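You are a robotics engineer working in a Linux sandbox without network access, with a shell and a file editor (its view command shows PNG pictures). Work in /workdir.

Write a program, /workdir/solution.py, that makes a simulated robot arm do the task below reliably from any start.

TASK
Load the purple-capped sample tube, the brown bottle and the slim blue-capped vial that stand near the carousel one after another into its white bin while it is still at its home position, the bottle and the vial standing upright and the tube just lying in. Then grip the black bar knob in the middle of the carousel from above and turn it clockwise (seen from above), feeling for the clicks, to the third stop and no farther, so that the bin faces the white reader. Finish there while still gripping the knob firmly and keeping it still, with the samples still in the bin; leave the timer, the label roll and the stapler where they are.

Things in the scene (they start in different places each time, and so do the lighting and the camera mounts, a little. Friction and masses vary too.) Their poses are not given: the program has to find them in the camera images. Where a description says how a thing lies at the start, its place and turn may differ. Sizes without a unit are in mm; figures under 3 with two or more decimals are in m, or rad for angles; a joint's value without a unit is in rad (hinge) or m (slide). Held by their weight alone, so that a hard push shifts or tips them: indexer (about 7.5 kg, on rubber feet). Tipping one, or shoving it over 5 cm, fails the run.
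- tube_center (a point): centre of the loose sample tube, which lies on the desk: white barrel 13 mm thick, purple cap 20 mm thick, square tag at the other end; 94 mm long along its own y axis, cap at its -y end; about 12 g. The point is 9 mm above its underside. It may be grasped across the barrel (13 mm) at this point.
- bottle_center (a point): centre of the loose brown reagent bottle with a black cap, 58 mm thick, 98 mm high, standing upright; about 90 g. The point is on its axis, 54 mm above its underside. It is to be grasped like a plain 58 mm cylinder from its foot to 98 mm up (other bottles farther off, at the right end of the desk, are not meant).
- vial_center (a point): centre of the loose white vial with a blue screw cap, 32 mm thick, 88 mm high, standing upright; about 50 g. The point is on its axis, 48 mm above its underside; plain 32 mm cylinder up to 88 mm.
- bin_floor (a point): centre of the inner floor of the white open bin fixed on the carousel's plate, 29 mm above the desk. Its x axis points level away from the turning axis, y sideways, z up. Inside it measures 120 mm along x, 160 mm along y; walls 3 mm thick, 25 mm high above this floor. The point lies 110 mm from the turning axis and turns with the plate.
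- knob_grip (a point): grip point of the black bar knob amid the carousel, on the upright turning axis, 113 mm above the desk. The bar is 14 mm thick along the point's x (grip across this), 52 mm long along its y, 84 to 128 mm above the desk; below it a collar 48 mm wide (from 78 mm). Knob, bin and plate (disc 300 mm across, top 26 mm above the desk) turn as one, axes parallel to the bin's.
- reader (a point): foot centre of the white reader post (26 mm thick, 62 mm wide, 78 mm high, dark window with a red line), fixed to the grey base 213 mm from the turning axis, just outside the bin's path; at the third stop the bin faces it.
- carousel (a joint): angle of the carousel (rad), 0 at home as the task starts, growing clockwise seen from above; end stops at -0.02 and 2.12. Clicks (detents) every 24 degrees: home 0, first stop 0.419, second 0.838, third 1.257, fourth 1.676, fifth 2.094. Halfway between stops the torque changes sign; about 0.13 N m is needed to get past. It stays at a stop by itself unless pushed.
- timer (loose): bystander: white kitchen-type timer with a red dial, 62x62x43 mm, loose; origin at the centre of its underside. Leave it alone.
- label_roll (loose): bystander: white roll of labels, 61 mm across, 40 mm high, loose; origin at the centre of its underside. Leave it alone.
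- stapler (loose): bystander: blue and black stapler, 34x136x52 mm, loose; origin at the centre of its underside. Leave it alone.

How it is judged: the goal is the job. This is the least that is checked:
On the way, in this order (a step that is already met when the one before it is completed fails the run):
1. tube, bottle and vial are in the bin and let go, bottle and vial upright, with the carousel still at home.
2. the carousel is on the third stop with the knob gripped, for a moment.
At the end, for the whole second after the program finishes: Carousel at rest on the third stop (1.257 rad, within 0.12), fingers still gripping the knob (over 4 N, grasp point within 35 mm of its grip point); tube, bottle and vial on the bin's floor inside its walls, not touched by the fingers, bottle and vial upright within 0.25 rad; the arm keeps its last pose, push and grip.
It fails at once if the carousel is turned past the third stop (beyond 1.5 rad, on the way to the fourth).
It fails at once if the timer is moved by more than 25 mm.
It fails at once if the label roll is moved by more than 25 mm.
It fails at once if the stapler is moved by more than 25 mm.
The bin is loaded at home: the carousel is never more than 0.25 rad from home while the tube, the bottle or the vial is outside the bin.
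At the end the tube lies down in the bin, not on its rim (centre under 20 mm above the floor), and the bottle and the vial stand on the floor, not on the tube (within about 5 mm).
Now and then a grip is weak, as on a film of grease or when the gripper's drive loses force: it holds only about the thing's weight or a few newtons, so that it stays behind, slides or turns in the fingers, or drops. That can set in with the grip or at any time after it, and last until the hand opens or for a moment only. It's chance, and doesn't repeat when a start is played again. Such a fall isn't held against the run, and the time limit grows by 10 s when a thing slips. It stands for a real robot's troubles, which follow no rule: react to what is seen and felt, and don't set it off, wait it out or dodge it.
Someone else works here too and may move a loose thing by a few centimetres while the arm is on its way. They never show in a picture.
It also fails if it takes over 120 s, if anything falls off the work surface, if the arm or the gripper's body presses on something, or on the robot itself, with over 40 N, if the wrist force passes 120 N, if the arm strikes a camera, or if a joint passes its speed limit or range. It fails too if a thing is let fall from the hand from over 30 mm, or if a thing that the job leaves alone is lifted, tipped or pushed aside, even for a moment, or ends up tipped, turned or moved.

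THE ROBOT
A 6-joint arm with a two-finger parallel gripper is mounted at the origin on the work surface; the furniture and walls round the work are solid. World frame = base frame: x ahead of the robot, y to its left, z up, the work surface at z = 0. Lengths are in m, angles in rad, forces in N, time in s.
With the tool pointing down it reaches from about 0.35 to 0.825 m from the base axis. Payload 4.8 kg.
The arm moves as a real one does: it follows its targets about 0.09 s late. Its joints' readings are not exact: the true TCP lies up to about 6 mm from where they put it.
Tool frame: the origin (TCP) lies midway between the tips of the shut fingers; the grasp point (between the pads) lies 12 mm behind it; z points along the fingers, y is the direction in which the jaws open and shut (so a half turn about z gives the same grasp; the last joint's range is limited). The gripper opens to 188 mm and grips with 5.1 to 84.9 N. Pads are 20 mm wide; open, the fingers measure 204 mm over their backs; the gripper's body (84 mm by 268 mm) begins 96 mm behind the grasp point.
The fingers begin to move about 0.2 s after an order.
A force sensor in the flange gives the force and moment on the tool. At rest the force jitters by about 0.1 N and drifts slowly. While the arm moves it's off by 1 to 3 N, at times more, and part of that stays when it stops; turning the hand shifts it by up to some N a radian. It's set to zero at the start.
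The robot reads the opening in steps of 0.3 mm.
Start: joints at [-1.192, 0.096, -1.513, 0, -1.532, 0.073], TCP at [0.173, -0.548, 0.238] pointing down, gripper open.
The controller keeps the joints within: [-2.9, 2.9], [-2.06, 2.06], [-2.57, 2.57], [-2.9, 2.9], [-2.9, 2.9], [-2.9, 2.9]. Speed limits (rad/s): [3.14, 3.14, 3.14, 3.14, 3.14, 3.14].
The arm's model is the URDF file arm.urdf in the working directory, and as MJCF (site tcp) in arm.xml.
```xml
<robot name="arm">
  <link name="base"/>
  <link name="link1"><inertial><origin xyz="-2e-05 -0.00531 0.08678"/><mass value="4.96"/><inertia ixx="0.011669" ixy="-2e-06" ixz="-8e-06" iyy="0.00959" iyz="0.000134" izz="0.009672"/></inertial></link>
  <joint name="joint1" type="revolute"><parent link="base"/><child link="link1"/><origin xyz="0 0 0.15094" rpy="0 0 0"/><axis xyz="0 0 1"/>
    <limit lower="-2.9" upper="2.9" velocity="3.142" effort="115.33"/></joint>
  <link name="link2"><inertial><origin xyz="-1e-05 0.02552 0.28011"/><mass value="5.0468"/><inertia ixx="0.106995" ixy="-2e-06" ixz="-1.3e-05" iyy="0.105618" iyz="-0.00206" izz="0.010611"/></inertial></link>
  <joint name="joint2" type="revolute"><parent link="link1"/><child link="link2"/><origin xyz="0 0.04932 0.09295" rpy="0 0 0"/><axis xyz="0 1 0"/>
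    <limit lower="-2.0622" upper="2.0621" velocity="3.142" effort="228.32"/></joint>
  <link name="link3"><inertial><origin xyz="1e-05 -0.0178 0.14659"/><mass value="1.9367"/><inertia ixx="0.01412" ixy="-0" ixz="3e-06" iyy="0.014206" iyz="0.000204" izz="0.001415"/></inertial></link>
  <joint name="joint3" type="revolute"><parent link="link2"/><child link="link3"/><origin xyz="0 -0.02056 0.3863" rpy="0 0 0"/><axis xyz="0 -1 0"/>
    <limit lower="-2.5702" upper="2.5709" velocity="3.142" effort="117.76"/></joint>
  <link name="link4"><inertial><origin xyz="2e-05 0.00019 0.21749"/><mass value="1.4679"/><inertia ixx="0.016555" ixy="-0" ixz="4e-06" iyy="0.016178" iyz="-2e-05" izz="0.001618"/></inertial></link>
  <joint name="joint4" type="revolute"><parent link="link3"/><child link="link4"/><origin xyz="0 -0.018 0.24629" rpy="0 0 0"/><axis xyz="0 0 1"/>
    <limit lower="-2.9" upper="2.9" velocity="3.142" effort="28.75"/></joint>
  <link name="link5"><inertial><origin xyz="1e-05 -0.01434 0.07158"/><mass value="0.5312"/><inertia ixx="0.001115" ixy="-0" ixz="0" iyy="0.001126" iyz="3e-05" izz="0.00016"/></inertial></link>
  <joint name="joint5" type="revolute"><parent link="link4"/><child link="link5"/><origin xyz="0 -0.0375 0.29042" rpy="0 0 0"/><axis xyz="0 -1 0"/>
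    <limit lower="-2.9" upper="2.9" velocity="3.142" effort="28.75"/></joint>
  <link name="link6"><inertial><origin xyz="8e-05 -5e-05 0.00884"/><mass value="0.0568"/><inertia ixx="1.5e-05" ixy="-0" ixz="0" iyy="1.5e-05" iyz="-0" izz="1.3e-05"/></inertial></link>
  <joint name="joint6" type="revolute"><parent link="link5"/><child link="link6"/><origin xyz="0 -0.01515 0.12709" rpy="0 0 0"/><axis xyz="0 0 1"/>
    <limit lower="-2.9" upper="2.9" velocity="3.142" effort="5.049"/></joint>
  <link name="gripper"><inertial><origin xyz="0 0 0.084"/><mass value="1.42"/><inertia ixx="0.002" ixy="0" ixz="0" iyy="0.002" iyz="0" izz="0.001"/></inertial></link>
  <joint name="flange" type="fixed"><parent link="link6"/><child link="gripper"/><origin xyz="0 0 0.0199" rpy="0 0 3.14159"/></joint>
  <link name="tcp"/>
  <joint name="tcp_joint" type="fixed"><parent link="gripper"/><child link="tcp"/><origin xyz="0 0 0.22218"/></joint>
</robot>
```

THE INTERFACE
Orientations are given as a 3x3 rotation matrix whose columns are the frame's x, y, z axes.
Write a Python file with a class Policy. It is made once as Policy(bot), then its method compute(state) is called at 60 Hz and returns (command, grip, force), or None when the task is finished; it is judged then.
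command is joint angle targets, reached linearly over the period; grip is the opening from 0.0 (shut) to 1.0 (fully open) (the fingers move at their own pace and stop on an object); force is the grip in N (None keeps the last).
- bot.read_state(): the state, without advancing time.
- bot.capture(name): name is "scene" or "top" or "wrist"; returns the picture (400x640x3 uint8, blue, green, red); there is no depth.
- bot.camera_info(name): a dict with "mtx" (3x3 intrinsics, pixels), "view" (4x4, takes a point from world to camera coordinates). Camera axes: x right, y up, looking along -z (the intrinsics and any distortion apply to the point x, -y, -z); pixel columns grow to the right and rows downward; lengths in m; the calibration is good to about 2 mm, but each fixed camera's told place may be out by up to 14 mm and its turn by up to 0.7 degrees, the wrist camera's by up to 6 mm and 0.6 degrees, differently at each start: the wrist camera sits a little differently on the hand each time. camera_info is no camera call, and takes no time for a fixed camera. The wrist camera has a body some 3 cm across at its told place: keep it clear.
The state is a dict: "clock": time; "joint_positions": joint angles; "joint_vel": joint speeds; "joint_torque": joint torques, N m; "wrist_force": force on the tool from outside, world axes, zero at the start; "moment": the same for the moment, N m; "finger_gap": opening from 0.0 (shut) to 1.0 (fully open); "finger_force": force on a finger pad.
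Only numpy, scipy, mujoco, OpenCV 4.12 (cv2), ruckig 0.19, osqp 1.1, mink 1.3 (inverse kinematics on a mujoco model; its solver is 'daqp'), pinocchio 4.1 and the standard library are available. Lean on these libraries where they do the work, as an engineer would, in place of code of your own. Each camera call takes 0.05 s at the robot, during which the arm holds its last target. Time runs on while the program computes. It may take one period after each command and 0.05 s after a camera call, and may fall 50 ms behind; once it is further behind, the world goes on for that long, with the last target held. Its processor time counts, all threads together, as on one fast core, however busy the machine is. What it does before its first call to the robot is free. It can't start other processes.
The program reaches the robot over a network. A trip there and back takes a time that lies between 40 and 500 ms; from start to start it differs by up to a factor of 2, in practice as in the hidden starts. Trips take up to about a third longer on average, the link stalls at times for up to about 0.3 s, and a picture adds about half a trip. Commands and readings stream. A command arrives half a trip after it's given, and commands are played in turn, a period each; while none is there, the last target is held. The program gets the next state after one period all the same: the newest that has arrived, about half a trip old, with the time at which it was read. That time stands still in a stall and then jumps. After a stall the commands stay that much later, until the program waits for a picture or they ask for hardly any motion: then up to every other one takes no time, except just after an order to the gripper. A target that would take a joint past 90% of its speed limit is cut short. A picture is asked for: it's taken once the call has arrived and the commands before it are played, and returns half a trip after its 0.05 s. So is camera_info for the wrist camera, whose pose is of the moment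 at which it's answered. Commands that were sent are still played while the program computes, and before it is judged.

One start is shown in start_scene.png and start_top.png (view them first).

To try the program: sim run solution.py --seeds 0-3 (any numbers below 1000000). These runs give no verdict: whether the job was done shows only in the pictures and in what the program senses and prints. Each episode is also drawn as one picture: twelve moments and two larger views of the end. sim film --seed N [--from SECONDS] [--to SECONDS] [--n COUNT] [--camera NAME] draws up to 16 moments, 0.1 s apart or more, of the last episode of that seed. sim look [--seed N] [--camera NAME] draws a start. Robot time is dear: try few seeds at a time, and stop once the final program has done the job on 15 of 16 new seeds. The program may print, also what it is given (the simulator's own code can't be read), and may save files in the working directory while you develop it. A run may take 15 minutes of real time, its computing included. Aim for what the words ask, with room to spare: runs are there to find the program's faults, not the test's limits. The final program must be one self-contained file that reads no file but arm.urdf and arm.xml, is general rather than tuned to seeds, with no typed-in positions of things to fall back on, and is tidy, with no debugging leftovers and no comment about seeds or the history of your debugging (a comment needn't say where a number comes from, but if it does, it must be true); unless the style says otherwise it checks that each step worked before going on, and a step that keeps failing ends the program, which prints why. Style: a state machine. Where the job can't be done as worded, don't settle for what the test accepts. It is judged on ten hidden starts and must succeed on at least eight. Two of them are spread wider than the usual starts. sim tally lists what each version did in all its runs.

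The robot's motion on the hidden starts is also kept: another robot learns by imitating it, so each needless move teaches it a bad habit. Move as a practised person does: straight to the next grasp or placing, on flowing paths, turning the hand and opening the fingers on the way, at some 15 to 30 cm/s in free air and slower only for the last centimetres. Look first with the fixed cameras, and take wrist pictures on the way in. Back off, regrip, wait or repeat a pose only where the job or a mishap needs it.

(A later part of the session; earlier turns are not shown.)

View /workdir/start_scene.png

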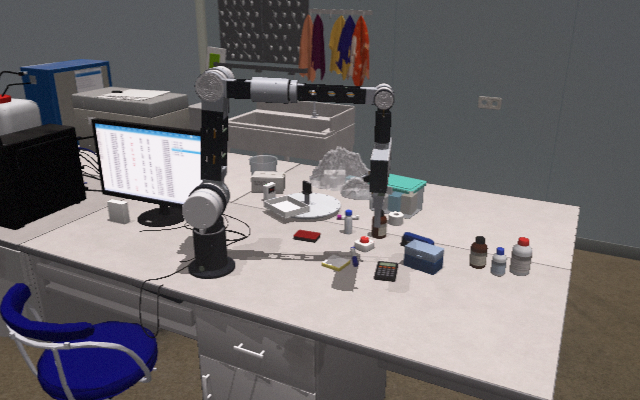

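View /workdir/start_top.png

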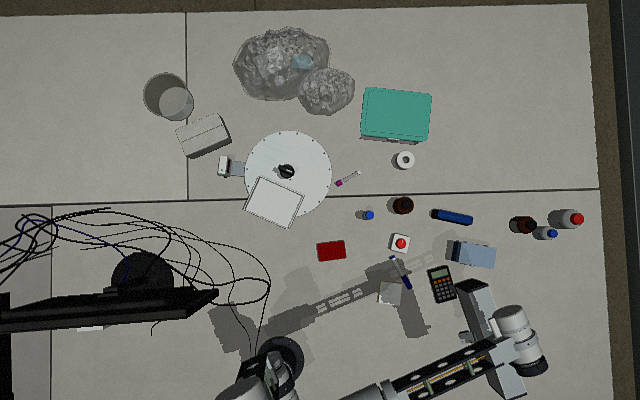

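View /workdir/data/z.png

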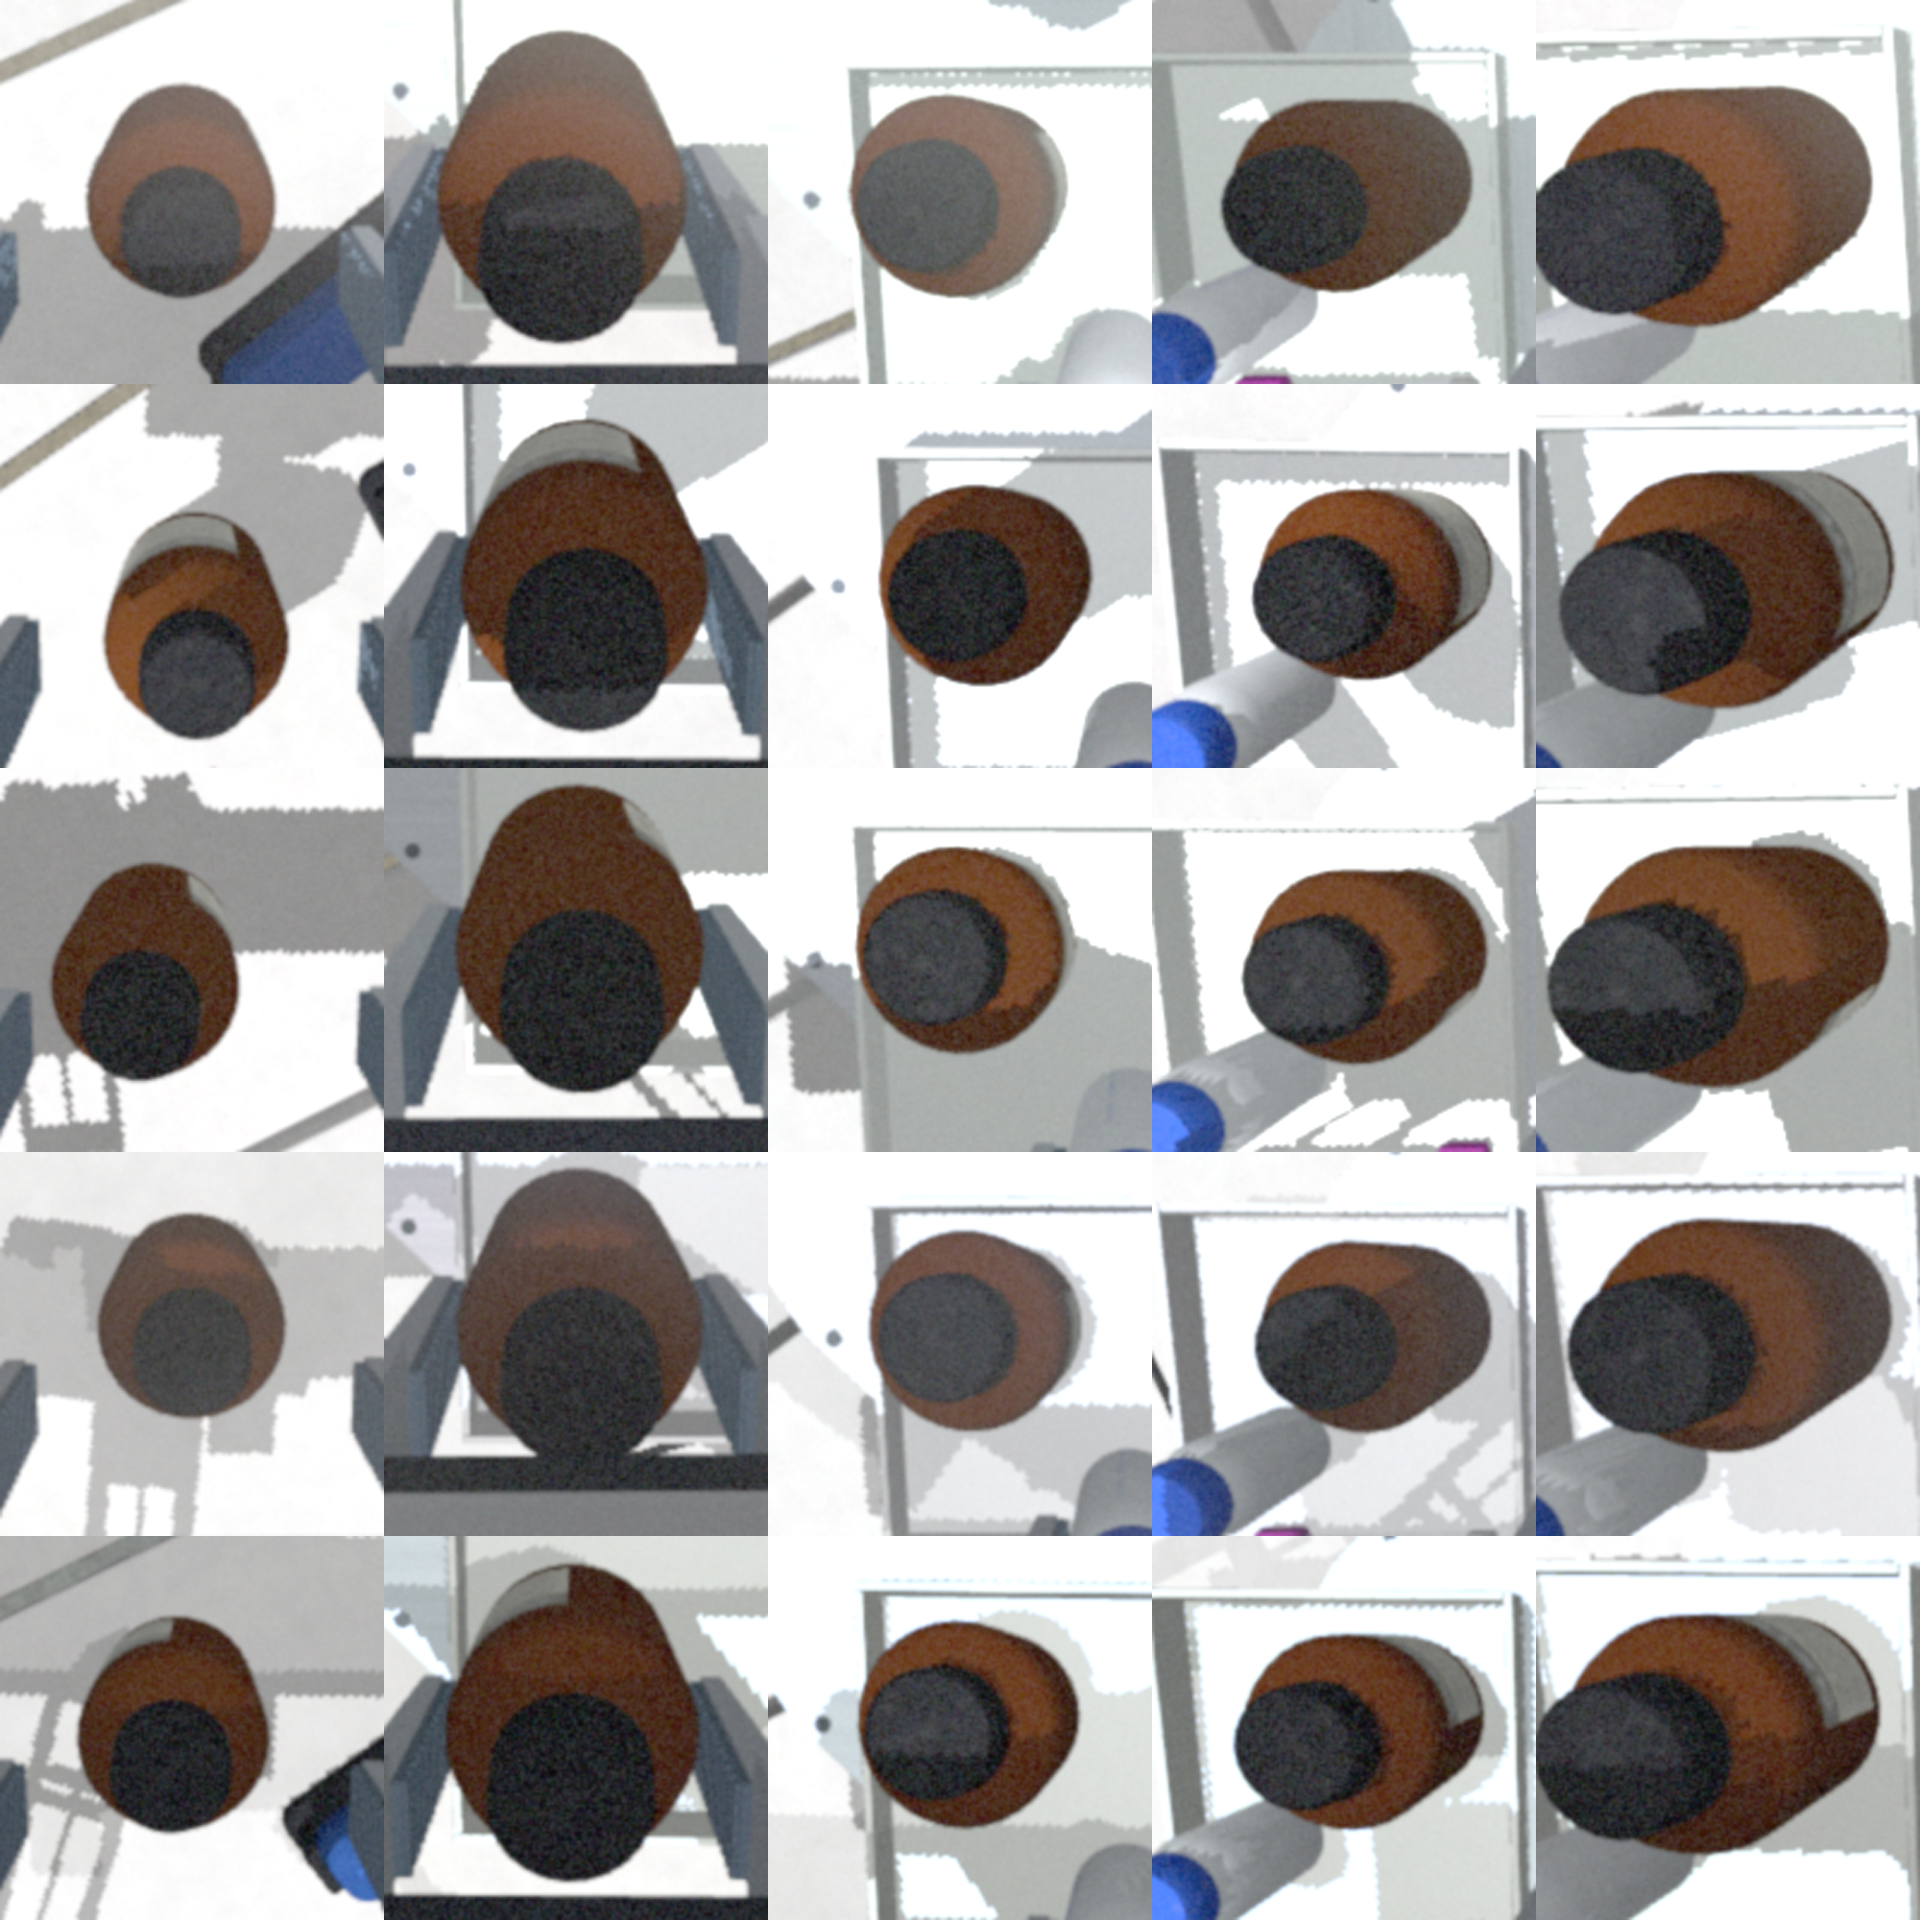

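```bash
cd /workdir && wc -l solution.py && sed -n 1,420p solution.py
```

```bash
cd /workdir && sed -n 420,860p solution.py
```

```bash
cd /workdir && sed -n 860,1400p solution.py
```

```bash
cd /workdir && for f in dev/ed.py dev/wrap.py dev/show.py dev/shape.py dev/offline.py dev/t1.py dev/tq.py; do echo "=== $f"; cat $f; done; ls data | head -100; ls
```

```text
1350 solution.py
"""Load the tube, the bottle and the vial into the carousel's bin, then turn it to the third stop.

The top camera gives a first map of the desk. The wrist camera, calibrated on the robot's own
fingers, corrects that map on the way in to each grasp and each placing. Everything is located by
fitting the outline of a solid model to the picture. `Policy` is the state machine; it relies on
`Scene` (what is where), the plan_* functions (where the hand goes) and `Arm` (moving and feeling).

Lengths are in m and angles in rad. A `frame` is a 4x4 matrix. A hand `pose` is
[x, y, z, yaw, pitch, roll] of the TCP, with zero pitch and roll when the fingers point down.
"""
from collections import Counter, deque, namedtuple
from dataclasses import dataclass
from enum import Enum, auto
from functools import cached_property
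from inspect import isgenerator
from itertools import product
from pathlib import Path

import cv2
import mink
import mujoco
import numpy as np
import ruckig
from scipy.optimize import least_squares
from scipy.spatial import cKDTree
from scipy.spatial.transform import Rotation

MM = 1e-3
DT = 1 / 60
UP = np.array([0.0, 0.0, 1.0])

# Hand and arm
FULL_OPENING = 188 * MM
PAD_DEPTH = 12 * MM             # grasp point behind the TCP
TIP_DEPTH = 3.5 * MM            # the finger tips, as seen and felt, end this short of the TCP
REACH = (0.28, 0.86)            # things outside this ring round the base are not ours

# Carousel, in a frame on the desk under its axis with x towards the bin
STOP = np.radians(24)
GOAL_STOP = 3
PLATE_RADIUS, PLATE_TOP = 150 * MM, 26 * MM
DOT_RING = 142 * MM             # the plate carries one dark dot per stop on this radius
BIN_CENTRE = np.array([110, 0]) * MM
BIN_HALF = np.array([60, 80]) * MM
BIN_FLOOR, BIN_TOP, BIN_WALL = 29 * MM, 54 * MM, 3 * MM
READER_DISTANCE, READER_TOP = 213 * MM, 78 * MM
KNOB_THICKNESS, KNOB_GRIP_HEIGHT, KNOB_TOP = 14 * MM, 113 * MM, 128 * MM
KNOB_OPENING, KNOB_FORCE = 40 * MM, 75.0

# Grasping and moving
VIEW_OPENING = 64 * MM          # the fingers hide little from the wrist camera
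RELEASE_PLAY = 7 * MM
STANDING_TIP_HEIGHT = 57 * MM   # finger tips on a standing sample pass over all the bystanders
LYING_TIP_HEIGHT = 2 * MM
GOOD_CLEARANCE, MIN_CLEARANCE = 8 * MM, 1 * MM
TRAVEL_SPEED, CARRY_SPEED, TURN_SPEED = 0.27, 0.21, 0.4
MAX_TRIES = 5
TOP_CAMERA_ERROR = 15 * MM

# Outline scores
SURE, LIKELY = 0.62, 0.45

# Surroundings
CLUTTER_TOP = 52 * MM           # the stapler, tallest of the bystanders
STORAGE_BOX_TOP = 130 * MM      # the teal-lidded box, which the gripper's body can reach


# ---------------------------------------------------------------------------------- geometry

def make_frame(position, rotation=np.eye(3)):
    frame = np.eye(4)
    frame[:3, :3], frame[:3, 3] = rotation, position
    return frame


def level_frame(position, yaw):
    c, s = np.cos(yaw), np.sin(yaw)
    return make_frame(position, [[c, -s, 0], [s, c, 0], [0, 0, 1]])


def lying_frame(position, heading):
    """Frame whose z axis is level and points along `heading`."""
    c, s = np.cos(heading), np.sin(heading)
    return make_frame(position, [[0, -s, c], [0, c, s], [-1, 0, 0]])


def hand_frame(pose):
    return make_frame(pose[:3], Rotation.from_euler("ZYX", pose[3:] + [0, 0, np.pi]).as_matrix())


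def transform(frame, points):
    return points @ frame[:3, :3].T + frame[:3, 3]


def heading_of(vector):
    return np.arctan2(vector[1], vector[0])


def direction(heading):
    return np.array([np.cos(heading), np.sin(heading), 0.0])


def wrap(angle, period=2 * np.pi):
    return (angle + period / 2) % period - period / 2


def within_reach(points):
    distance = np.hypot(points[..., 0], points[..., 1])
    return (distance > REACH[0]) & (distance < REACH[1])


def cylinder(radius, bottom, top, sides=32):
    """Vertices of an upright cylinder given in mm."""
    angles = (np.arange(sides) + 0.5) * 2 * np.pi / sides
    return np.array([(radius * np.cos(a), radius * np.sin(a), z)
                     for a in angles for z in (bottom, top)]) * MM


def box(xs, ys, zs):
    """Vertices of a box given by its limits in mm."""
    return np.array(list(product(xs, ys, zs))) * MM


# ------------------------------------------------------------------------------ solid models

# A convex solid. Its tone weighs blue, green and red so that it outshines what is around it.
Part = namedtuple("Part", "vertices tone")
DARK = (-0.4, -0.5, -0.1)
BLACK = (0.3, 0.3, -1.0)
BROWN = (-0.5, -0.6, 0.6)
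PURPLE = (0.5, -1.0, 0.5)
BLUE = (1.0, -0.5, -0.5)
BRIGHT = (0.6, 0.6, 0.6)
WHITE = (0.7, 0.7, 0.7)         # may look lighter or darker than the desk

KNOB_PARTS = [Part(box((-6.5, 6.5), (-24.7, 24.7), (84, 128)), DARK), Part(cylinder(23.1, 82, 84), DARK)]
BIN_PARTS = [Part(box((47, 173), (-83, 83), (53, 54)), WHITE)]


def hand_parts(gap):
    """What the wrist camera sees of the hand, in the tool frame."""
    half = gap / 2 / MM
    parts = [Part(box((0, 25.3), (-80, 80), (-170, -127.3)), DARK)]
    for side in (-1, 1):
        pad = box((-9.1, 9.1), (half - 0.15, half + 2.2), (-69, -3.5))
        back = np.vstack([box((-9, 10.4), (half + 2.2, half + 7.05), [-3.5]),
                          box((-9, 9.7), (half + 2.2, half + 11.3), [-64.8])])
        root = box((-15, 15.9), (half + 2.2, half + 11), (-105, -64.8))
        carriage = box((-15, 17.2), (half + 2.2, half + 40), (-125, -105))
        parts += [Part(solid * [1, side, 1], DARK) for solid in (pad, back, root, carriage)]
    return parts


@dataclass(eq=False)
class Sample:
    """A thing to load. Its frame is at mid length with z from its foot to its cap."""
    name: str
    parts: list                 # what shows of it from above ...
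    side_parts: list            # ... and what shows as well when it lies
    length: float
    radius: float               # also the height of its axis when it lies
    width: float                # between the pads
    opening: float              # with which the fingers go down round it
    force: float
    stands: bool                # belongs upright in the bin
    colour: str                 # the patch of colour by which it is spotted ...
    patch_radius: float
    patch_offset: float         # ... and where that is along its axis
    slot: tuple                 # its preferred place, from the middle of the bin
    frame: np.ndarray = None
    loaded: bool = False        # believed to be in the bin ...
    confirmed: bool = False     # ... and seen there

    @property
    def centre(self):
        return self.frame[:3, 3]

    @property
    def axis(self):
        return self.frame[:3, 2]

    @property
    def upright(self):
        return self.axis[2] > 0.7

    def model(self, frame):
        return self.parts if frame[2, 2] > 0.7 else self.parts + self.side_parts

    @cached_property
    def hull(self):
        """Points all over its outside, in its own frame."""
        return np.vstack([cylinder(self.radius / MM, -z, z, 12)
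                          for z in np.array([0.1, 0.3, 0.5]) * self.length / MM])


def make_samples():
    tube = Sample(
        "tube", [Part(cylinder(9.7, 28.4, 45.5, 8), PURPLE)],
        [Part(box((-5.2, 5.2), (-5.2, 5.2), (-45.6, -35.5)), BRIGHT), Part(cylinder(6.3, -35.5, 28.4, 16), WHITE)],
        length=94 * MM, radius=9 * MM, width=13 * MM, opening=28 * MM, force=12.0, stands=False,
        colour="purple", patch_radius=10 * MM, patch_offset=37 * MM, slot=(0, 49 * MM))
    bottle = Sample(
        "bottle", [Part(cylinder(16.7, 35, 51.3), BLACK),
                   Part(np.vstack([cylinder(29.4, 5, 17), cylinder(16, 17, 35)]), BROWN)],
        [Part(cylinder(29, -49, 5), WHITE)],
        length=98 * MM, radius=29 * MM, width=58 * MM, opening=80 * MM, force=22.0, stands=True,
        colour="brown", patch_radius=29 * MM, patch_offset=20 * MM, slot=(-18 * MM, -39 * MM))
    vial = Sample(
        "vial", [Part(cylinder(13.6, 30, 44.6), BLUE)],
        [Part(np.vstack([cylinder(16, -44, 24), cylinder(12, 24, 30)]), WHITE)],
        length=88 * MM, radius=16 * MM, width=32 * MM, opening=54 * MM, force=16.0, stands=True,
        colour="blue", patch_radius=14 * MM, patch_offset=38 * MM, slot=(32 * MM, 8 * MM))
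    return [tube, bottle, vial]


# ------------------------------------------------------------------------------------ vision

Outline = namedtuple("Outline", "points pixels normals tones part seen")
Fit = namedtuple("Fit", "score frame")


class Picture:
    """A white-balanced image with its camera (frame: x right, y down, z ahead)."""

    def __init__(self, image, intrinsics, camera):
        pixels = image[::4, ::4].reshape(-1, 3).astype(np.float32)
        grey = pixels.mean(axis=1)
        desk = np.median(pixels[grey >= np.median(grey)], axis=0)
        self.brightness = desk.mean()
        self.image = cv2.GaussianBlur(image * (self.brightness / desk), (0, 0), 0.6)
        self.grey = cv2.transform(self.image, np.full((1, 3), 1 / 3))
        self.focal, self.principal = intrinsics[0, 0], intrinsics[:2, 2]
        self.camera = camera
        self.hidden = np.zeros(image.shape[:2], np.uint8)

    def project(self, points):
        local = (points - self.camera[:3, 3]) @ self.camera[:3, :3]
        return local[..., :2] / np.maximum(local[..., 2:], 0.02) * self.focal + self.principal

    def lift(self, pixels, height):
        """The points at `height` that these pixels see."""
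        rays = np.insert((pixels - self.principal) / self.focal, 2, 1, axis=-1) @ self.camera[:3, :3].T
        return self.camera[:3, 3] + rays * (height - self.camera[2, 3]) / rays[..., 2:]

    def scale(self, height):
        """Pixels per metre at `height`."""
        return self.focal / (self.camera[2, 3] - height)

    def hide(self, solids, frame):
        """Mark what these solids cover as out of sight."""
        for vertices in solids:
            hull = cv2.convexHull(self.project(transform(frame, vertices)).round().astype(np.int32))
            cv2.fillConvexPoly(self.hidden, hull, 1)
            cv2.polylines(self.hidden, [hull], True, 1, 5)

    def in_sight(self, pixels):
        size = np.array(self.hidden.shape[::-1])
        column, row = np.clip(pixels.round().astype(int), 0, size - 1).T
        return np.all((pixels > 2) & (pixels < size - 3), axis=-1) & (self.hidden[row, column] == 0)

    def outline(self, parts, frame):
        """Evenly spaced points on the model's silhouette; earlier parts cover later ones."""
        hulls = []
        for part in parts:
            pixels = self.project(transform(frame, part.vertices))
            order = cv2.convexHull(pixels.astype(np.float32), returnPoints=False)[:, 0]
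            order = np.append(order, order[0])
            edges = np.diff(pixels[order], axis=0)
            lengths = np.hypot(*edges.T) + 1e-9
            normals = edges[:, ::-1] * [1, -1] / lengths[:, None]
            hulls.append((part.vertices[order], lengths, normals, (pixels[order[1:]] * normals).sum(1)))
        pieces = []
        for i, (vertices, lengths, normals, _) in enumerate(hulls):
            ends = np.cumsum(lengths)
            along = np.arange(1, ends[-1], np.clip(ends[-1] / 50, 1.5, 4))
            edge = np.searchsorted(ends, along)
            share = ((ends[edge] - along) / lengths[edge])[:, None]
            points = vertices[edge] * share + vertices[edge + 1] * (1 - share)
            pixels = self.project(transform(frame, points))
            keep = np.ones(len(points), bool)
            for j, (_, _, other_normals, limits) in enumerate(hulls):
                if j < i or (j > i and parts[j].tone == parts[i].tone):
                    keep &= ((pixels + normals[edge]) @ other_normals.T - limits).max(axis=1) > 0
            pieces.append((points[keep], pixels[keep], normals[edge][keep],
                           np.tile(parts[i].tone, (keep.sum(), 1)), np.full(keep.sum(), i)))
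        columns = [np.concatenate(column) for column in zip(*pieces)]
        seen = self.in_sight(columns[1])
        return Outline(*[column[seen] for column in columns], seen.mean())

    def edges(self, outline, reach):
        """Offset (px) and trust (0..1) of the best edge within `reach` px of each outline point."""
        offsets = np.arange(-np.ceil(reach) - 1, np.ceil(reach) + 1.1, 0.5)
        probes = (outline.pixels[:, None] + outline.normals[:, None] * offsets[:, None]).astype(np.float32)
        colours = cv2.remap(self.image, probes, None, cv2.INTER_LINEAR, borderMode=cv2.BORDER_REPLICATE)
        tone = np.einsum("ntc,nc->nt", colours, outline.tones)
        drop, offsets = tone[:, :-4] - tone[:, 4:], offsets[2:-2]
        drop = np.where(np.all(outline.tones == WHITE, axis=1)[:, None], np.abs(drop), drop)
        best = np.argmax(drop * (1 - 0.6 * np.abs(offsets) / offsets[-1]), axis=1)
        rows, best = np.arange(len(best)), np.clip(best, 1, len(offsets) - 2)
        before, peak, after = (drop[rows, best + k] for k in (-1, 0, 1))
        vertex = np.clip((after - before) / np.maximum(4 * peak - 2 * (before + after), 1e-6), -1, 1)
        contrast = peak / (colours[rows, best + 2].mean(axis=1) + 25)
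        return offsets[best] + vertex / 2, np.clip((contrast - 0.04) / 0.12, 0, 1)

    def score(self, parts, frame, tolerance=1.5):
        """Share of the model's outline that the picture shows within `tolerance` px."""
        outline = self.outline(parts, frame)
        if len(outline.points) < 8:
            return 0.0
        offsets, trust = self.edges(outline, tolerance + 1)
        hits = trust * np.clip(1 - (offsets / tolerance) ** 2, 0, 1)
        first = outline.part == 0
        if first.all() or not first.any():
            return hits.mean() * first.any()
        return (hits[first].mean() + hits[~first].mean()) / 2

    def fit(self, parts, frame, sigma, reach):
        """Move the model onto the edges found within `reach` px of it.

        `sigma` is how far it may be off: three shifts and three turns about world axes; 0 locks one.
        """
        sigma = np.asarray(sigma, float)
        free = np.flatnonzero(sigma)

        def moved(steps):
            change = np.zeros(6)
            change[free] = steps * sigma[free]
            return make_frame(frame[:3, 3] + change[:3], cv2.Rodrigues(change[3:])[0] @ frame[:3, :3])

        def misfit(steps, outline, targets, trust):
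            errors = self.project(transform(moved(steps), outline.points)) - targets
            return np.append(trust * (errors * outline.normals).sum(axis=1), steps)

        steps = np.zeros(len(free))
        for radius in np.geomspace(max(reach, 2), 2, 4):
            outline = self.outline(parts, moved(steps))
            if len(outline.points) < 8:
                return Fit(0.0, frame)
            offsets, trust = self.edges(outline, radius)
            targets = outline.pixels + outline.normals * offsets[:, None]
            steps = least_squares(misfit, steps, args=(outline, targets, trust), loss="cauchy",
                                  f_scale=radius / 3, max_nfev=6, ftol=1e-3).x
        return Fit(self.score(parts, moved(steps)), moved(steps))

    def colour_mask(self, colour):
        """How surely (0..1) each pixel has this colour, in light, shade or glare."""
        blue, green, red = cv2.split(self.image)
        excess, threshold = {
            "purple": lambda: (np.minimum(red, blue) - green, 0.15),
            "blue": lambda: (blue - np.maximum(red, green), 0.3),
            "brown": lambda: ((red - np.maximum(green, blue)) * (self.grey < 0.8 * self.brightness), 0.08),
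            "teal": lambda: (np.minimum(green, blue) - red, 0.2),
        }[colour]()
        return np.clip(excess / (self.grey + 20) / threshold - 0.5, 0, 1) * (self.hidden == 0)

    def plausibility(self, mask, vertices, frame):
        """1 if a solid is mostly in sight and its colour `mask` ends at its outline, else less."""
        outline = self.outline([Part(vertices, WHITE)], frame)
        if outline.seen < 0.3:
            return 0.0
        columns, rows = (outline.pixels + 2 * outline.normals).round().astype(int).T
        return (1 - 1.5 * mask[rows, columns].mean()) * min(1.0, 0.4 + 0.8 * outline.seen)

    def dots(self):
        """Sub-pixel centres of small dark dots such as those on the plate."""
        sigma = max(0.6, 2 * MM * self.scale(PLATE_TOP))
        shade = cv2.GaussianBlur(np.log(self.grey + self.brightness / 2), (0, 0), sigma)
        xx, xy, yy = (cv2.Sobel(shade, -1, *order, scale=(sigma ** 2 + 1) / 4)
                      for order in ((2, 0), (1, 1), (0, 2)))
        roundness = (xx + yy) / 2 - 1.3 * np.sqrt(((xx - yy) / 2) ** 2 + xy ** 2)
        peaks = local_peaks(roundness, 0.015, 5)
        return peaks[self.in_sight(peaks) & within_reach(self.lift(peaks, PLATE_TOP))][:500]


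def local_peaks(response, threshold, window):
    """Sub-pixel (column, row) of the maxima above `threshold`, strongest first."""
    is_peak = (response > threshold) & (response >= cv2.dilate(response, np.ones((window, window))))
    rows, columns = np.array(np.nonzero(is_peak[1:-1, 1:-1])) + 1
    peak = response[rows, columns]
    shifts = [(after - before) / np.maximum(4 * peak - 2 * (before + after), 1e-9)
              for before, after in ((response[rows, columns - 1], response[rows, columns + 1]),
                                    (response[rows - 1, columns], response[rows + 1, columns]))]
    return np.column_stack([columns + shifts[0], rows + shifts[1]])[np.argsort(-peak)]


def patches(mask, radius):
    """Pixels at which the mask has a patch of about this radius (px), best first."""
    shrink = max(1, int(radius / 4))
    mask = cv2.resize(mask, None, fx=1 / shrink, fy=1 / shrink, interpolation=cv2.INTER_AREA)
    sigma = 0.6 * radius / shrink
    response = cv2.GaussianBlur(mask, (0, 0), sigma) - 0.6 * cv2.GaussianBlur(mask, (0, 0), 2 * sigma)
    return (local_peaks(response, 0.12, 7) + 0.5) * shrink - 0.5


def calibrate_wrist_camera(image, intrinsics, mount, gap):
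    """Correct the camera's told frame on the hand so that the fingers appear where they do."""
    picture = Picture(image, intrinsics, mount)
    lens = mount[:3, 3]
    parts = [Part(part.vertices - lens, part.tone) for part in hand_parts(gap)]
    starts = [make_frame(lens + np.array([x, y, 0]) * MM) for x, y in product((-4, 0, 4), repeat=2)]
    start = max(starts, key=lambda frame: picture.score(parts, frame, 6))
    fit = picture.fit(parts, start, [4 * MM] * 3 + [0.004] * 3, reach=9)
    return Fit(fit.score, make_frame(lens) @ np.linalg.inv(fit.frame) @ mount)


def find_dot_ring(picture, near=None):
    """Carousel frame from the dots on its plate, right up to a whole number of stops; or None.

    Given the point `near` which its foot is, fewer dots will do and its height is fitted too.
    """
    desk, height_sigma, fewest = (0.0, 0.1 * MM, 5) if near is None else (near[2], 4 * MM, 3)
    pixels = picture.dots()
    if len(pixels) < fewest:
        return None
    tree = cKDTree(picture.lift(pixels, desk + PLATE_TOP)[:, :2])
    spots = tree.data @ [1, 1j]
    turns = np.exp(1j * STOP * np.arange(15))

    def matches(centres, spokes):
        expected = centres[:, None] + spokes[:, None] * turns
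```

```text
        expected = centres[:, None] + spokes[:, None] * turns
        return tree.query(np.stack([expected.real, expected.imag], axis=-1))

    # Each pair that could be neighbouring dots proposes a ring, which then settles on its other dots.
    chord = DOT_RING * abs(turns[1] - 1)
    pairs = tree.query_pairs(chord + 4 * MM, output_type="ndarray")
    first, second = spots[np.vstack([pairs, pairs[:, ::-1]]).T]
    neighbours = np.abs(second - first) > chord - 4 * MM
    if not neighbours.any():
        return None
    spokes = (second - first)[neighbours] / (turns[1] - 1)
    centres = first[neighbours] - spokes
    for gate in (14 * MM, 7 * MM, 3 * MM):
        distances, nearest = matches(centres, spokes)
        weights = (distances < gate) + 1e-6
        weights /= weights.sum(axis=1, keepdims=True)
        arms = turns - (weights * turns).sum(axis=1, keepdims=True)
        spokes = (weights * arms.conj() * spots[nearest]).sum(axis=1) / (weights * np.abs(arms) ** 2).sum(axis=1)
        centres = (weights * (spots[nearest] - spokes[:, None] * turns)).sum(axis=1)
    distances, nearest = matches(centres, spokes)
    support = np.clip(1 - (distances / (2.5 * MM)) ** 2, 0, 1).sum(axis=1)
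    support *= np.abs(np.abs(spokes) / DOT_RING - 1) < 0.04
    if near is not None:
        support *= np.clip(1 - (np.abs(centres - near[:2] @ [1, 1j]) / (50 * MM)) ** 2, 0, 1)
    strays = tree.query_ball_point(np.column_stack([centres.real, centres.imag]), DOT_RING - 15 * MM,
                                   return_length=True)
    best = np.argmax(support * (1 - np.minimum(strays / 120, 0.5)))
    matched = distances[best] < 3 * MM
    if matched.sum() < fewest or not support[best]:
        return None
    ring = np.column_stack([turns.real * DOT_RING, turns.imag * DOT_RING, np.full(15, PLATE_TOP)])[matched]

    def misfit(x):
        errors = picture.project(transform(level_frame(x[:3], x[3]), ring)) - pixels[nearest[best, matched]]
        return np.append(errors / 0.5, (x[2] - desk) / height_sigma)

    start = [centres[best].real, centres[best].imag, desk, np.angle(spokes[best])]
    x = least_squares(misfit, start, loss="soft_l1", x_scale=[MM, MM, MM, 0.01], max_nfev=25).x
    return level_frame(x[:3], x[3])


def face_bin(picture, ring):
    """Turn the dot ring's frame by whole stops until its x axis points at the bin."""
    frames = [ring @ level_frame(np.zeros(3), k * STOP) for k in range(15)]
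    return max(frames, key=lambda frame: picture.score(BIN_PARTS, frame, 2) + picture.score(KNOB_PARTS, frame))


def find_storage_box(picture):
    """Corners of the teal lid, or None."""
    mask = (picture.colour_mask("teal") > 0.5).astype(np.uint8)
    contours = cv2.findContours(mask, cv2.RETR_EXTERNAL, cv2.CHAIN_APPROX_SIMPLE)[0]
    lid = max(contours, key=cv2.contourArea, default=None)
    if lid is None or cv2.contourArea(lid) < (0.1 * picture.scale(STORAGE_BOX_TOP)) ** 2:
        return None
    return picture.lift(cv2.boxPoints(cv2.minAreaRect(lid)), STORAGE_BOX_TOP)


def find_in_hand(picture, sample, expected):
    """Frame of a held sample, which may have slid down in the fingers from the `expected` one."""
    parts = sample.model(expected)
    best = Fit(LIKELY, expected)
    for slide in np.array([0, 12, 24, 36] if sample.stands else [0]) * MM:
        start = make_frame(expected[:3, 3] - slide * UP, expected[:3, :3])
        fit = picture.fit(parts, start, [3 * MM, 3 * MM, 8 * MM * sample.stands, 0, 0, 0], reach=7)
        best = max(best, fit, key=lambda fit: fit.score)
        if best.score > SURE:
            break
    frame = best.frame.copy()
    if frame[2, 3] > expected[2, 3] - 3 * MM:
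        frame[2, 3] = expected[2, 3]
    return frame


# ------------------------------------------------------------------------------------- scene

class Scene:
    """What is where, in the frame of the arm's own joint readings."""

    def __init__(self):
        self.samples = make_samples()
        self.carousel = None            # frame
        self.home = None                # heading of the bin at home
        self.storage_box = None         # corners
        self.levelled = False           # the desk's height has been measured
        self.registered = False         # the wrist camera has confirmed where the carousel is

    @property
    def desk(self):
        """Height of the desk; the readings put it up to some millimetres off zero."""
        return self.carousel[2, 3]

    @property
    def bin_heading(self):
        return heading_of(self.carousel[:3, 0])

    @property
    def angle(self):
        """How far the carousel has turned clockwise from home."""
        return wrap(self.home - self.bin_heading)

    @property
    def bin_floor(self):
        return self.carousel @ make_frame([*BIN_CENTRE, BIN_FLOOR])

    def room_in_bin(self, points):
        """Distance by which the outermost of these points is inside the bin's walls."""
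        return np.min(BIN_HALF - np.abs(transform(np.linalg.inv(self.bin_floor), points)[..., :2]))

    def support(self, point):
        """Height of the surface that a thing at `point` rests on."""
        if self.room_in_bin(point) > -BIN_WALL:
            return self.desk + BIN_FLOOR
        if np.linalg.norm((point - self.carousel[:3, 3])[:2]) < PLATE_RADIUS:
            return self.desk + PLATE_TOP
        return self.desk

    def sits_in_bin(self, sample):
        return (sample.upright == sample.stands
                and self.room_in_bin(transform(sample.frame, sample.hull)) > -4 * MM)

    def survey(self, picture):
        """Map the desk from the top camera. Returns the names of the things not found."""
        ring = find_dot_ring(picture)
        if ring is None:
            return ["carousel"]
        self.carousel = face_bin(picture, ring)
        self.home = self.bin_heading
        self.storage_box = find_storage_box(picture)
        return [sample.name for sample in self.samples if not self.locate(picture, sample, thorough=False)]

    def shift(self, change):
        """Move the whole map."""
        for frame in [self.carousel] + [sample.frame for sample in self.samples]:
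            frame[:3, 3] += change
        if self.storage_box is not None:
            self.storage_box += change

    def sight_carousel(self, picture, expected_heading=None):
        """Update the carousel's place and turn from a wrist picture; False if it does not show.

        The desk's height is left as it is, so that its error cancels between grasp and placing.
        """
        ring = find_dot_ring(picture, self.carousel[:3, 3])
        if ring is None:
            return False
        if expected_heading is None:
            ring = face_bin(picture, ring)
        else:
            error = wrap(heading_of(ring[:3, 0]) - expected_heading, STOP)
            if abs(error) > STOP / 4:
                return False
            ring = level_frame(ring[:3, 3], expected_heading + error)
        knob = picture.fit(KNOB_PARTS, ring, [2 * MM, 2 * MM, 2 * MM, 0, 0, 0], reach=4)
        frame = knob.frame if knob.score > LIKELY else ring
        frame[2, 3] = self.desk
        for sample in self.samples:
            if sample.loaded:
                sample.frame = frame @ np.linalg.inv(self.carousel) @ sample.frame
        if not self.registered:
            self.shift((frame - self.carousel)[:3, 3])      # the top camera's error is common to all
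            self.home, self.registered = heading_of(frame[:3, 0]), True
        self.carousel = frame
        return True

    def find(self, picture, sample, within=np.inf, thorough=True):
        """A sample's frame as fitted to a picture, `within` this of where it was; None if unseen.

        Unless `thorough`, it is taken to stand or lie as it did before.
        """
        known = sample.frame is not None
        upright = sample.upright if known else sample.stands
        place = sample.centre if known else self.carousel[:3, 3]
        height = known * self.support(place) + (sample.length / 2 + sample.patch_offset if upright else sample.radius)
        mask = picture.colour_mask(sample.colour)
        pixels = patches(mask, sample.patch_radius * picture.scale(height))
        points = picture.lift(pixels, height)
        distances = np.linalg.norm((points - place)[:, :2], axis=1)
        pixels = [pixels[i] for i in np.argsort(distances) if distances[i] < within and within_reach(points[i])]

        standing, any_heading = [None], np.radians(np.arange(0, 360, 9))
        if upright:
            postures = [standing, any_heading]
        elif known:
            postures = [[heading_of(sample.axis)], any_heading] + [standing] * sample.stands
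        else:
            postures = [any_heading]
        best = Fit(LIKELY, None)
        for headings, pixel in product(postures if thorough else postures[:1], pixels):
            fit = self.fit_at(picture, sample, pixel, headings)
            score = fit.score * picture.plausibility(mask, sample.hull, fit.frame)
            if headings is not postures[0]:
                score -= 0.08
            if score > best.score:
                best = Fit(score, fit.frame)
            if known and best.score > SURE:
                break
        return best.frame

    def locate(self, picture, sample, within=np.inf, thorough=True):
        """Find a sample and update the map; False if unseen."""
        frame = self.find(picture, sample, within, thorough)
        if frame is not None:
            self.put(picture, sample, frame)
        return frame is not None

    def put(self, picture, sample, frame):
        """Enter a fitted frame in the map, slid along the line of sight to rest on its support."""
        sample.frame = frame
        landmark = sample.centre + sample.upright * sample.patch_offset * UP
        error = self.resting_height(sample) - sample.centre[2]
        frame[:3, 3] += picture.lift(picture.project(landmark), landmark[2] + error) - landmark

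    def resting_height(self, sample):
        return self.support(sample.centre) + (sample.length / 2 if sample.upright else sample.radius)

    def fit_at(self, picture, sample, pixel, headings):
        """Fit a sample whose coloured patch is at `pixel`, lying along one of `headings` (None: upright)."""
        upright = headings[0] is None
        rest = sample.length / 2 if upright else sample.radius
        sigma = [15 * MM, 15 * MM, 5 * MM, 0, 0, 0 if upright else 0.2]

        def guess(heading):
            frame = make_frame(np.zeros(3)) if upright else lying_frame(np.zeros(3), heading)
            offset = frame[:3, 2] * sample.patch_offset
            support = self.support(picture.lift(pixel, self.desk + PLATE_TOP / 2 + rest + offset[2]) - offset)
            frame[:3, 3] = picture.lift(pixel, support + rest + offset[2]) - offset
            return frame

        frames = [guess(heading) for heading in headings]
        parts = sample.model(frames[0])
        reach = 0.5 * sample.patch_radius * picture.scale(frames[0][2, 3])
        if len(frames) > 1:
            frames.sort(key=lambda frame: -picture.score(parts, frame, max(reach, 1.5)))
        return max((picture.fit(parts, frame, sigma, reach) for frame in frames[:3]), key=lambda fit: fit.score)

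    def obstacles(self, without=(), above=-np.inf, slack=0.0, exact=False):
        """Everything higher than `above` that the hand could meet; loose samples `slack` wider."""
        def on_carousel(a, b, radius, top):
            ends = transform(self.carousel, np.array([[*a, top], [*b, top]]))
            return [*ends[0, :2], *ends[1, :2], radius + doubt, ends[0, 2]]

        doubt = 0.0 if self.registered or exact else TOP_CAMERA_ERROR
        corners = BIN_CENTRE + (BIN_HALF + BIN_WALL / 2) * [[1, 1], [1, -1], [-1, -1], [-1, 1]]
        reader = level_frame(np.zeros(3), self.angle - GOAL_STOP * STOP)[:2, :2] @ [[READER_DISTANCE] * 2,
                                                                                    [-20 * MM, 20 * MM]]
        rows = [on_carousel((0, 0), (0, 0), PLATE_RADIUS, PLATE_TOP),
                on_carousel((0, 0), (0, 0), 24 * MM, 84 * MM),
                on_carousel((0, -19 * MM), (0, 19 * MM), 8 * MM, KNOB_TOP),
                on_carousel(*reader.T, 16 * MM, READER_TOP)]
        rows += [on_carousel(corners[i - 1], corners[i], BIN_WALL / 2, BIN_TOP) for i in range(4)]
        if self.storage_box is not None:
            lid = self.storage_box[:, :2]
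            rows += [[*lid[i - step], *lid[i], 3 * MM + doubt, self.desk + STORAGE_BOX_TOP]
                     for i in range(4) for step in (1, 2)]
        for sample in self.samples:
            if sample not in without:
                half = sample.axis[:2] * (sample.length / 2 - sample.radius / 2)
                top = sample.centre[2] + (sample.length / 2 if sample.upright else sample.radius)
                rows.append([*(sample.centre[:2] - half), *(sample.centre[:2] + half),
                             sample.radius + slack * (not sample.loaded), top])
        return Obstacles(np.array([row for row in rows if row[-1] > above]))


class Obstacles:
    """Columns standing on the desk; each row is a line segment (x, y, x, y), a radius and a top."""

    def __init__(self, rows):
        self.start, self.end = rows[:, 0] + 1j * rows[:, 1], rows[:, 2] + 1j * rows[:, 3]
        self.radius, self.top = rows[:, 4], rows[:, 5]

    def sideways(self, points):
        offset, span = (points[:, :2] @ [1, 1j])[:, None] - self.start, self.end - self.start
        along = np.clip((offset * span.conj()).real / (np.abs(span) ** 2 + 1e-12), 0, 1)
        return np.abs(offset - along * span) - self.radius

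    def clearance(self, points):
        return np.maximum(self.sideways(points), points[:, 2:] - self.top).min()

    def headroom(self, points, floor, margin):
        """Height of the points above `floor` and above whatever is within `margin` of them."""
        below = np.where(self.sideways(points) < margin, self.top, floor).max(axis=1)
        return (points[:, 2] - np.maximum(below, floor)).min()


# ---------------------------------------------------------------------------------- planning

Plan = namedtuple("Plan", "pose clearance")
BODY_POINTS = np.vstack([box(np.linspace(-42, 42, 5), np.linspace(-134, 134, 17), [-108]),
                         box((-42, 42), np.linspace(-134, 134, 7), [-160]),
                         box((50, 88), (-20, 20), [-185])])


def hand_points(gap):
    """Points on the fingers, the gripper's body and the wrist camera, in the tool frame."""
    half = gap / 2 / MM
    finger = np.vstack([box((-10, 0, 10), (half, half + 8), (-TIP_DEPTH / MM, -30)),
                        box((-16, 0, 16), (half + 2, half + 12), (-62, -85))])
    return np.vstack([finger, finger * [1, -1, 1], BODY_POINTS])


def best_plan(options, clearance_of, arm):
    """The cheapest reachable of the (cost, pose) options with good clearance, else the clearest."""
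    tight = []
    for _, pose in sorted(options, key=lambda option: option[0]):
        plan = Plan(pose, clearance_of(pose))
        if plan.clearance < GOOD_CLEARANCE:
            tight.append(plan)
        elif arm.can_reach(pose):
            return plan
    tight.sort(key=lambda plan: -round(plan.clearance / (2 * MM)))
    return next((plan for plan in tight[:40] if arm.can_reach(plan.pose)), Plan(None, -np.inf))


def wrist_allows(position, yaw, turn=0.0):
    """Whether the last joint can take this yaw here and then `turn` further clockwise."""
    return -2.6 < heading_of(position) - yaw < 2.6 - turn


def nearby_yaws(yaw, step, current):
    """The yaws `yaw` + k * `step` within a good half turn of `current`."""
    nearest = current + wrap(yaw - current, step)
    count = int(np.pi / step + 0.5)
    return nearest + step * np.arange(-count, count + 1)


def grasp_options(scene, sample, current_yaw):
    """(cost, pose) of the ways to take hold of a sample."""
    if sample.upright:
        position = sample.centre + (STANDING_TIP_HEIGHT - TIP_DEPTH - sample.length / 2) * UP
        for yaw in nearby_yaws(current_yaw, np.radians(15), current_yaw):
            yield abs(yaw - current_yaw), np.array([*position, yaw, 0, 0])
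        return
    underside = sample.centre[2] - sample.radius
    for yaw in nearby_yaws(heading_of(sample.axis), np.pi, current_yaw):
        turning = abs(yaw - current_yaw) + abs(wrap(yaw - scene.bin_heading - np.pi))
        if sample.stands:
            # It has fallen over: lean the hand over its cap, so that it can be stood up again.
            towards_cap = np.sign(direction(yaw) @ sample.axis)
            for lean, along in product(np.radians([45, 35, 55, 25]), np.array([10, 20, 0]) * MM):
                pose = np.array([*(sample.centre + sample.axis * along), yaw, towards_cap * lean, 0])
                pose[:3] += hand_frame(pose)[:3, 2] * PAD_DEPTH
                pose[2] = max(pose[2], underside + LYING_TIP_HEIGHT + 10 * MM * np.sin(lean) - TIP_DEPTH * np.cos(lean))
                yield 0.2 * turning + 3 * abs(lean - np.pi / 4) + 20 * abs(along - 10 * MM), pose
        else:
            # Rolling the hand about the tube lifts one end of the wide gripper body over a neighbour.
            for roll, along in product(np.radians([0, -6, 6, -11, 11, -16, 16]), np.array([0, -10, 10, -20]) * MM):
                pose = np.array([*(sample.centre + sample.axis * along), yaw, 0, roll])
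                tips = underside + LYING_TIP_HEIGHT + 11 * MM * abs(np.sin(roll))
                pose[:3] += hand_frame(pose)[:3, 2] * (sample.centre[2] - tips + TIP_DEPTH)
                yield 0.2 * turning + 8 * abs(roll) + 40 * abs(along), pose


def plan_grasp(scene, arm, sample, ignore=()):
    obstacles = scene.obstacles(without=[sample, *ignore], above=scene.support(sample.centre) + 5 * MM)
    points = hand_points(sample.opening)
    options = [(cost, pose) for cost, pose in grasp_options(scene, sample, arm.pose[3])
               if wrist_allows(pose, pose[3])]
    return best_plan(options, lambda pose: obstacles.clearance(transform(hand_frame(pose), points)), arm)


def plan_placing(scene, arm, sample, held):
    """Where the hand sets down a sample whose frame in the hand is `held`."""
    floor = scene.bin_floor
    obstacles = scene.obstacles(without=[sample], above=floor[2, 3] + 5 * MM, exact=True)
    hull = transform(held, sample.hull)
    points = np.vstack([hand_points(sample.width + 2 * RELEASE_PLAY), hull])
    if sample.stands:
        pitch = np.arctan2(-held[0, 2], -held[2, 2])
        yaws = nearby_yaws(arm.pose[3], np.radians(15), arm.pose[3])
        rest, room = sample.length / 2, sample.radius
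    else:
        pitch = 0.0
        yaws = nearby_yaws(scene.bin_heading, np.pi / 2, arm.pose[3])
        rest, room = sample.radius, sample.radius + 8 * MM

    slot = transform(floor, np.array([*sample.slot, 0]))
    spots = [slot] + [transform(floor, np.array([x, y, 0]) * MM)
                      for x, y in product(range(-36, 37, 9), range(-54, 55, 9))]
    spots = [spot for spot in spots if obstacles.clearance(spot[None]) > room]
    options = []
    for yaw in yaws:
        pose = np.array([0, 0, 0, yaw, pitch, 0])
        frame = hand_frame(pose)
        if not wrist_allows(slot, yaw) or frame[:2, 2] @ (sample.centre - slot)[:2] > 0.01:
            continue        # a leaning hand leans back the way it came, which is known to be free
        offset = rest * UP - transform(frame, held[:3, 3])
        offset[2] = max(offset[2], LYING_TIP_HEIGHT - TIP_DEPTH) + (2 * MM if sample.stands else 4 * MM)
        if sample.stands:
            cost = abs(yaw - arm.pose[3])
        else:               # radially, with the camera towards the knob
            cost = 3 * abs(wrap(yaw - scene.bin_heading - np.pi))
        options += [(cost + 60 * np.linalg.norm(spot - slot), np.array([*(spot + offset), *pose[3:]]))
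                    for spot in spots]

    def clearance_of(pose):
        return obstacles.clearance(transform(hand_frame(pose), points))

    return best_plan(sorted(options, key=lambda option: option[0])[:600], clearance_of, arm)


def plan_knob_grip(scene, current_yaw):
    position = transform(scene.carousel, (KNOB_GRIP_HEIGHT - PAD_DEPTH) * UP)
    remaining = max(GOAL_STOP * STOP - scene.angle, 0)
    yaws = [yaw for yaw in nearby_yaws(scene.bin_heading + np.pi / 2, np.pi, current_yaw)
            if wrist_allows(position, yaw, remaining)]
    return np.array([*position, min(yaws, key=lambda yaw: abs(yaw - current_yaw)), 0, 0])


def stroke(distance, speed, acceleration=0.9, braking=0.9):
    """Share of `distance` covered at each tick of a jerk-limited move from rest to rest."""
    if distance < 0.01 * MM:
        return np.ones(1)
    request, trajectory = ruckig.InputParameter(1), ruckig.Trajectory(1)
    request.current_position, request.target_position = [0.0], [distance]
    request.max_velocity, request.max_jerk = [speed], [6 * acceleration]
    request.max_acceleration, request.min_acceleration = [acceleration], [-braking]
    ruckig.Ruckig(1).calculate(request, trajectory)
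    times = np.minimum(np.arange(DT, trajectory.duration + DT, DT), trajectory.duration)
    return np.array([trajectory.at_time(t)[0][0] for t in times]) / distance


class Router:
    """Flowing paths for the hand and its load: a rise, a crossing and a descent that overlap."""

    SIDE_MARGIN = 15 * MM
    ARC = 14 * MM                   # extra height over which the corners are rounded
    FUNNEL = 2.5 * MM               # sideways play when leaving or entering straight up or down

    def __init__(self, obstacles, desk, points, margin=10 * MM, speed=TRAVEL_SPEED):
        self.obstacles, self.floor = obstacles, desk + CLUTTER_TOP
        self.points, self.margin, self.speed = points, margin, speed

    def safe_height(self, pose):
        """Lowest TCP height at which the hand may move sideways at this pose."""
        points = transform(hand_frame(pose), self.points)
        return pose[2] - self.obstacles.headroom(points, self.floor, self.SIDE_MARGIN) + self.margin

    def above(self, pose):
        return np.array([*pose[:2], self.safe_height(pose) + self.ARC, *pose[3:]])

    def path(self, start, goal, gentle_end=False):
```

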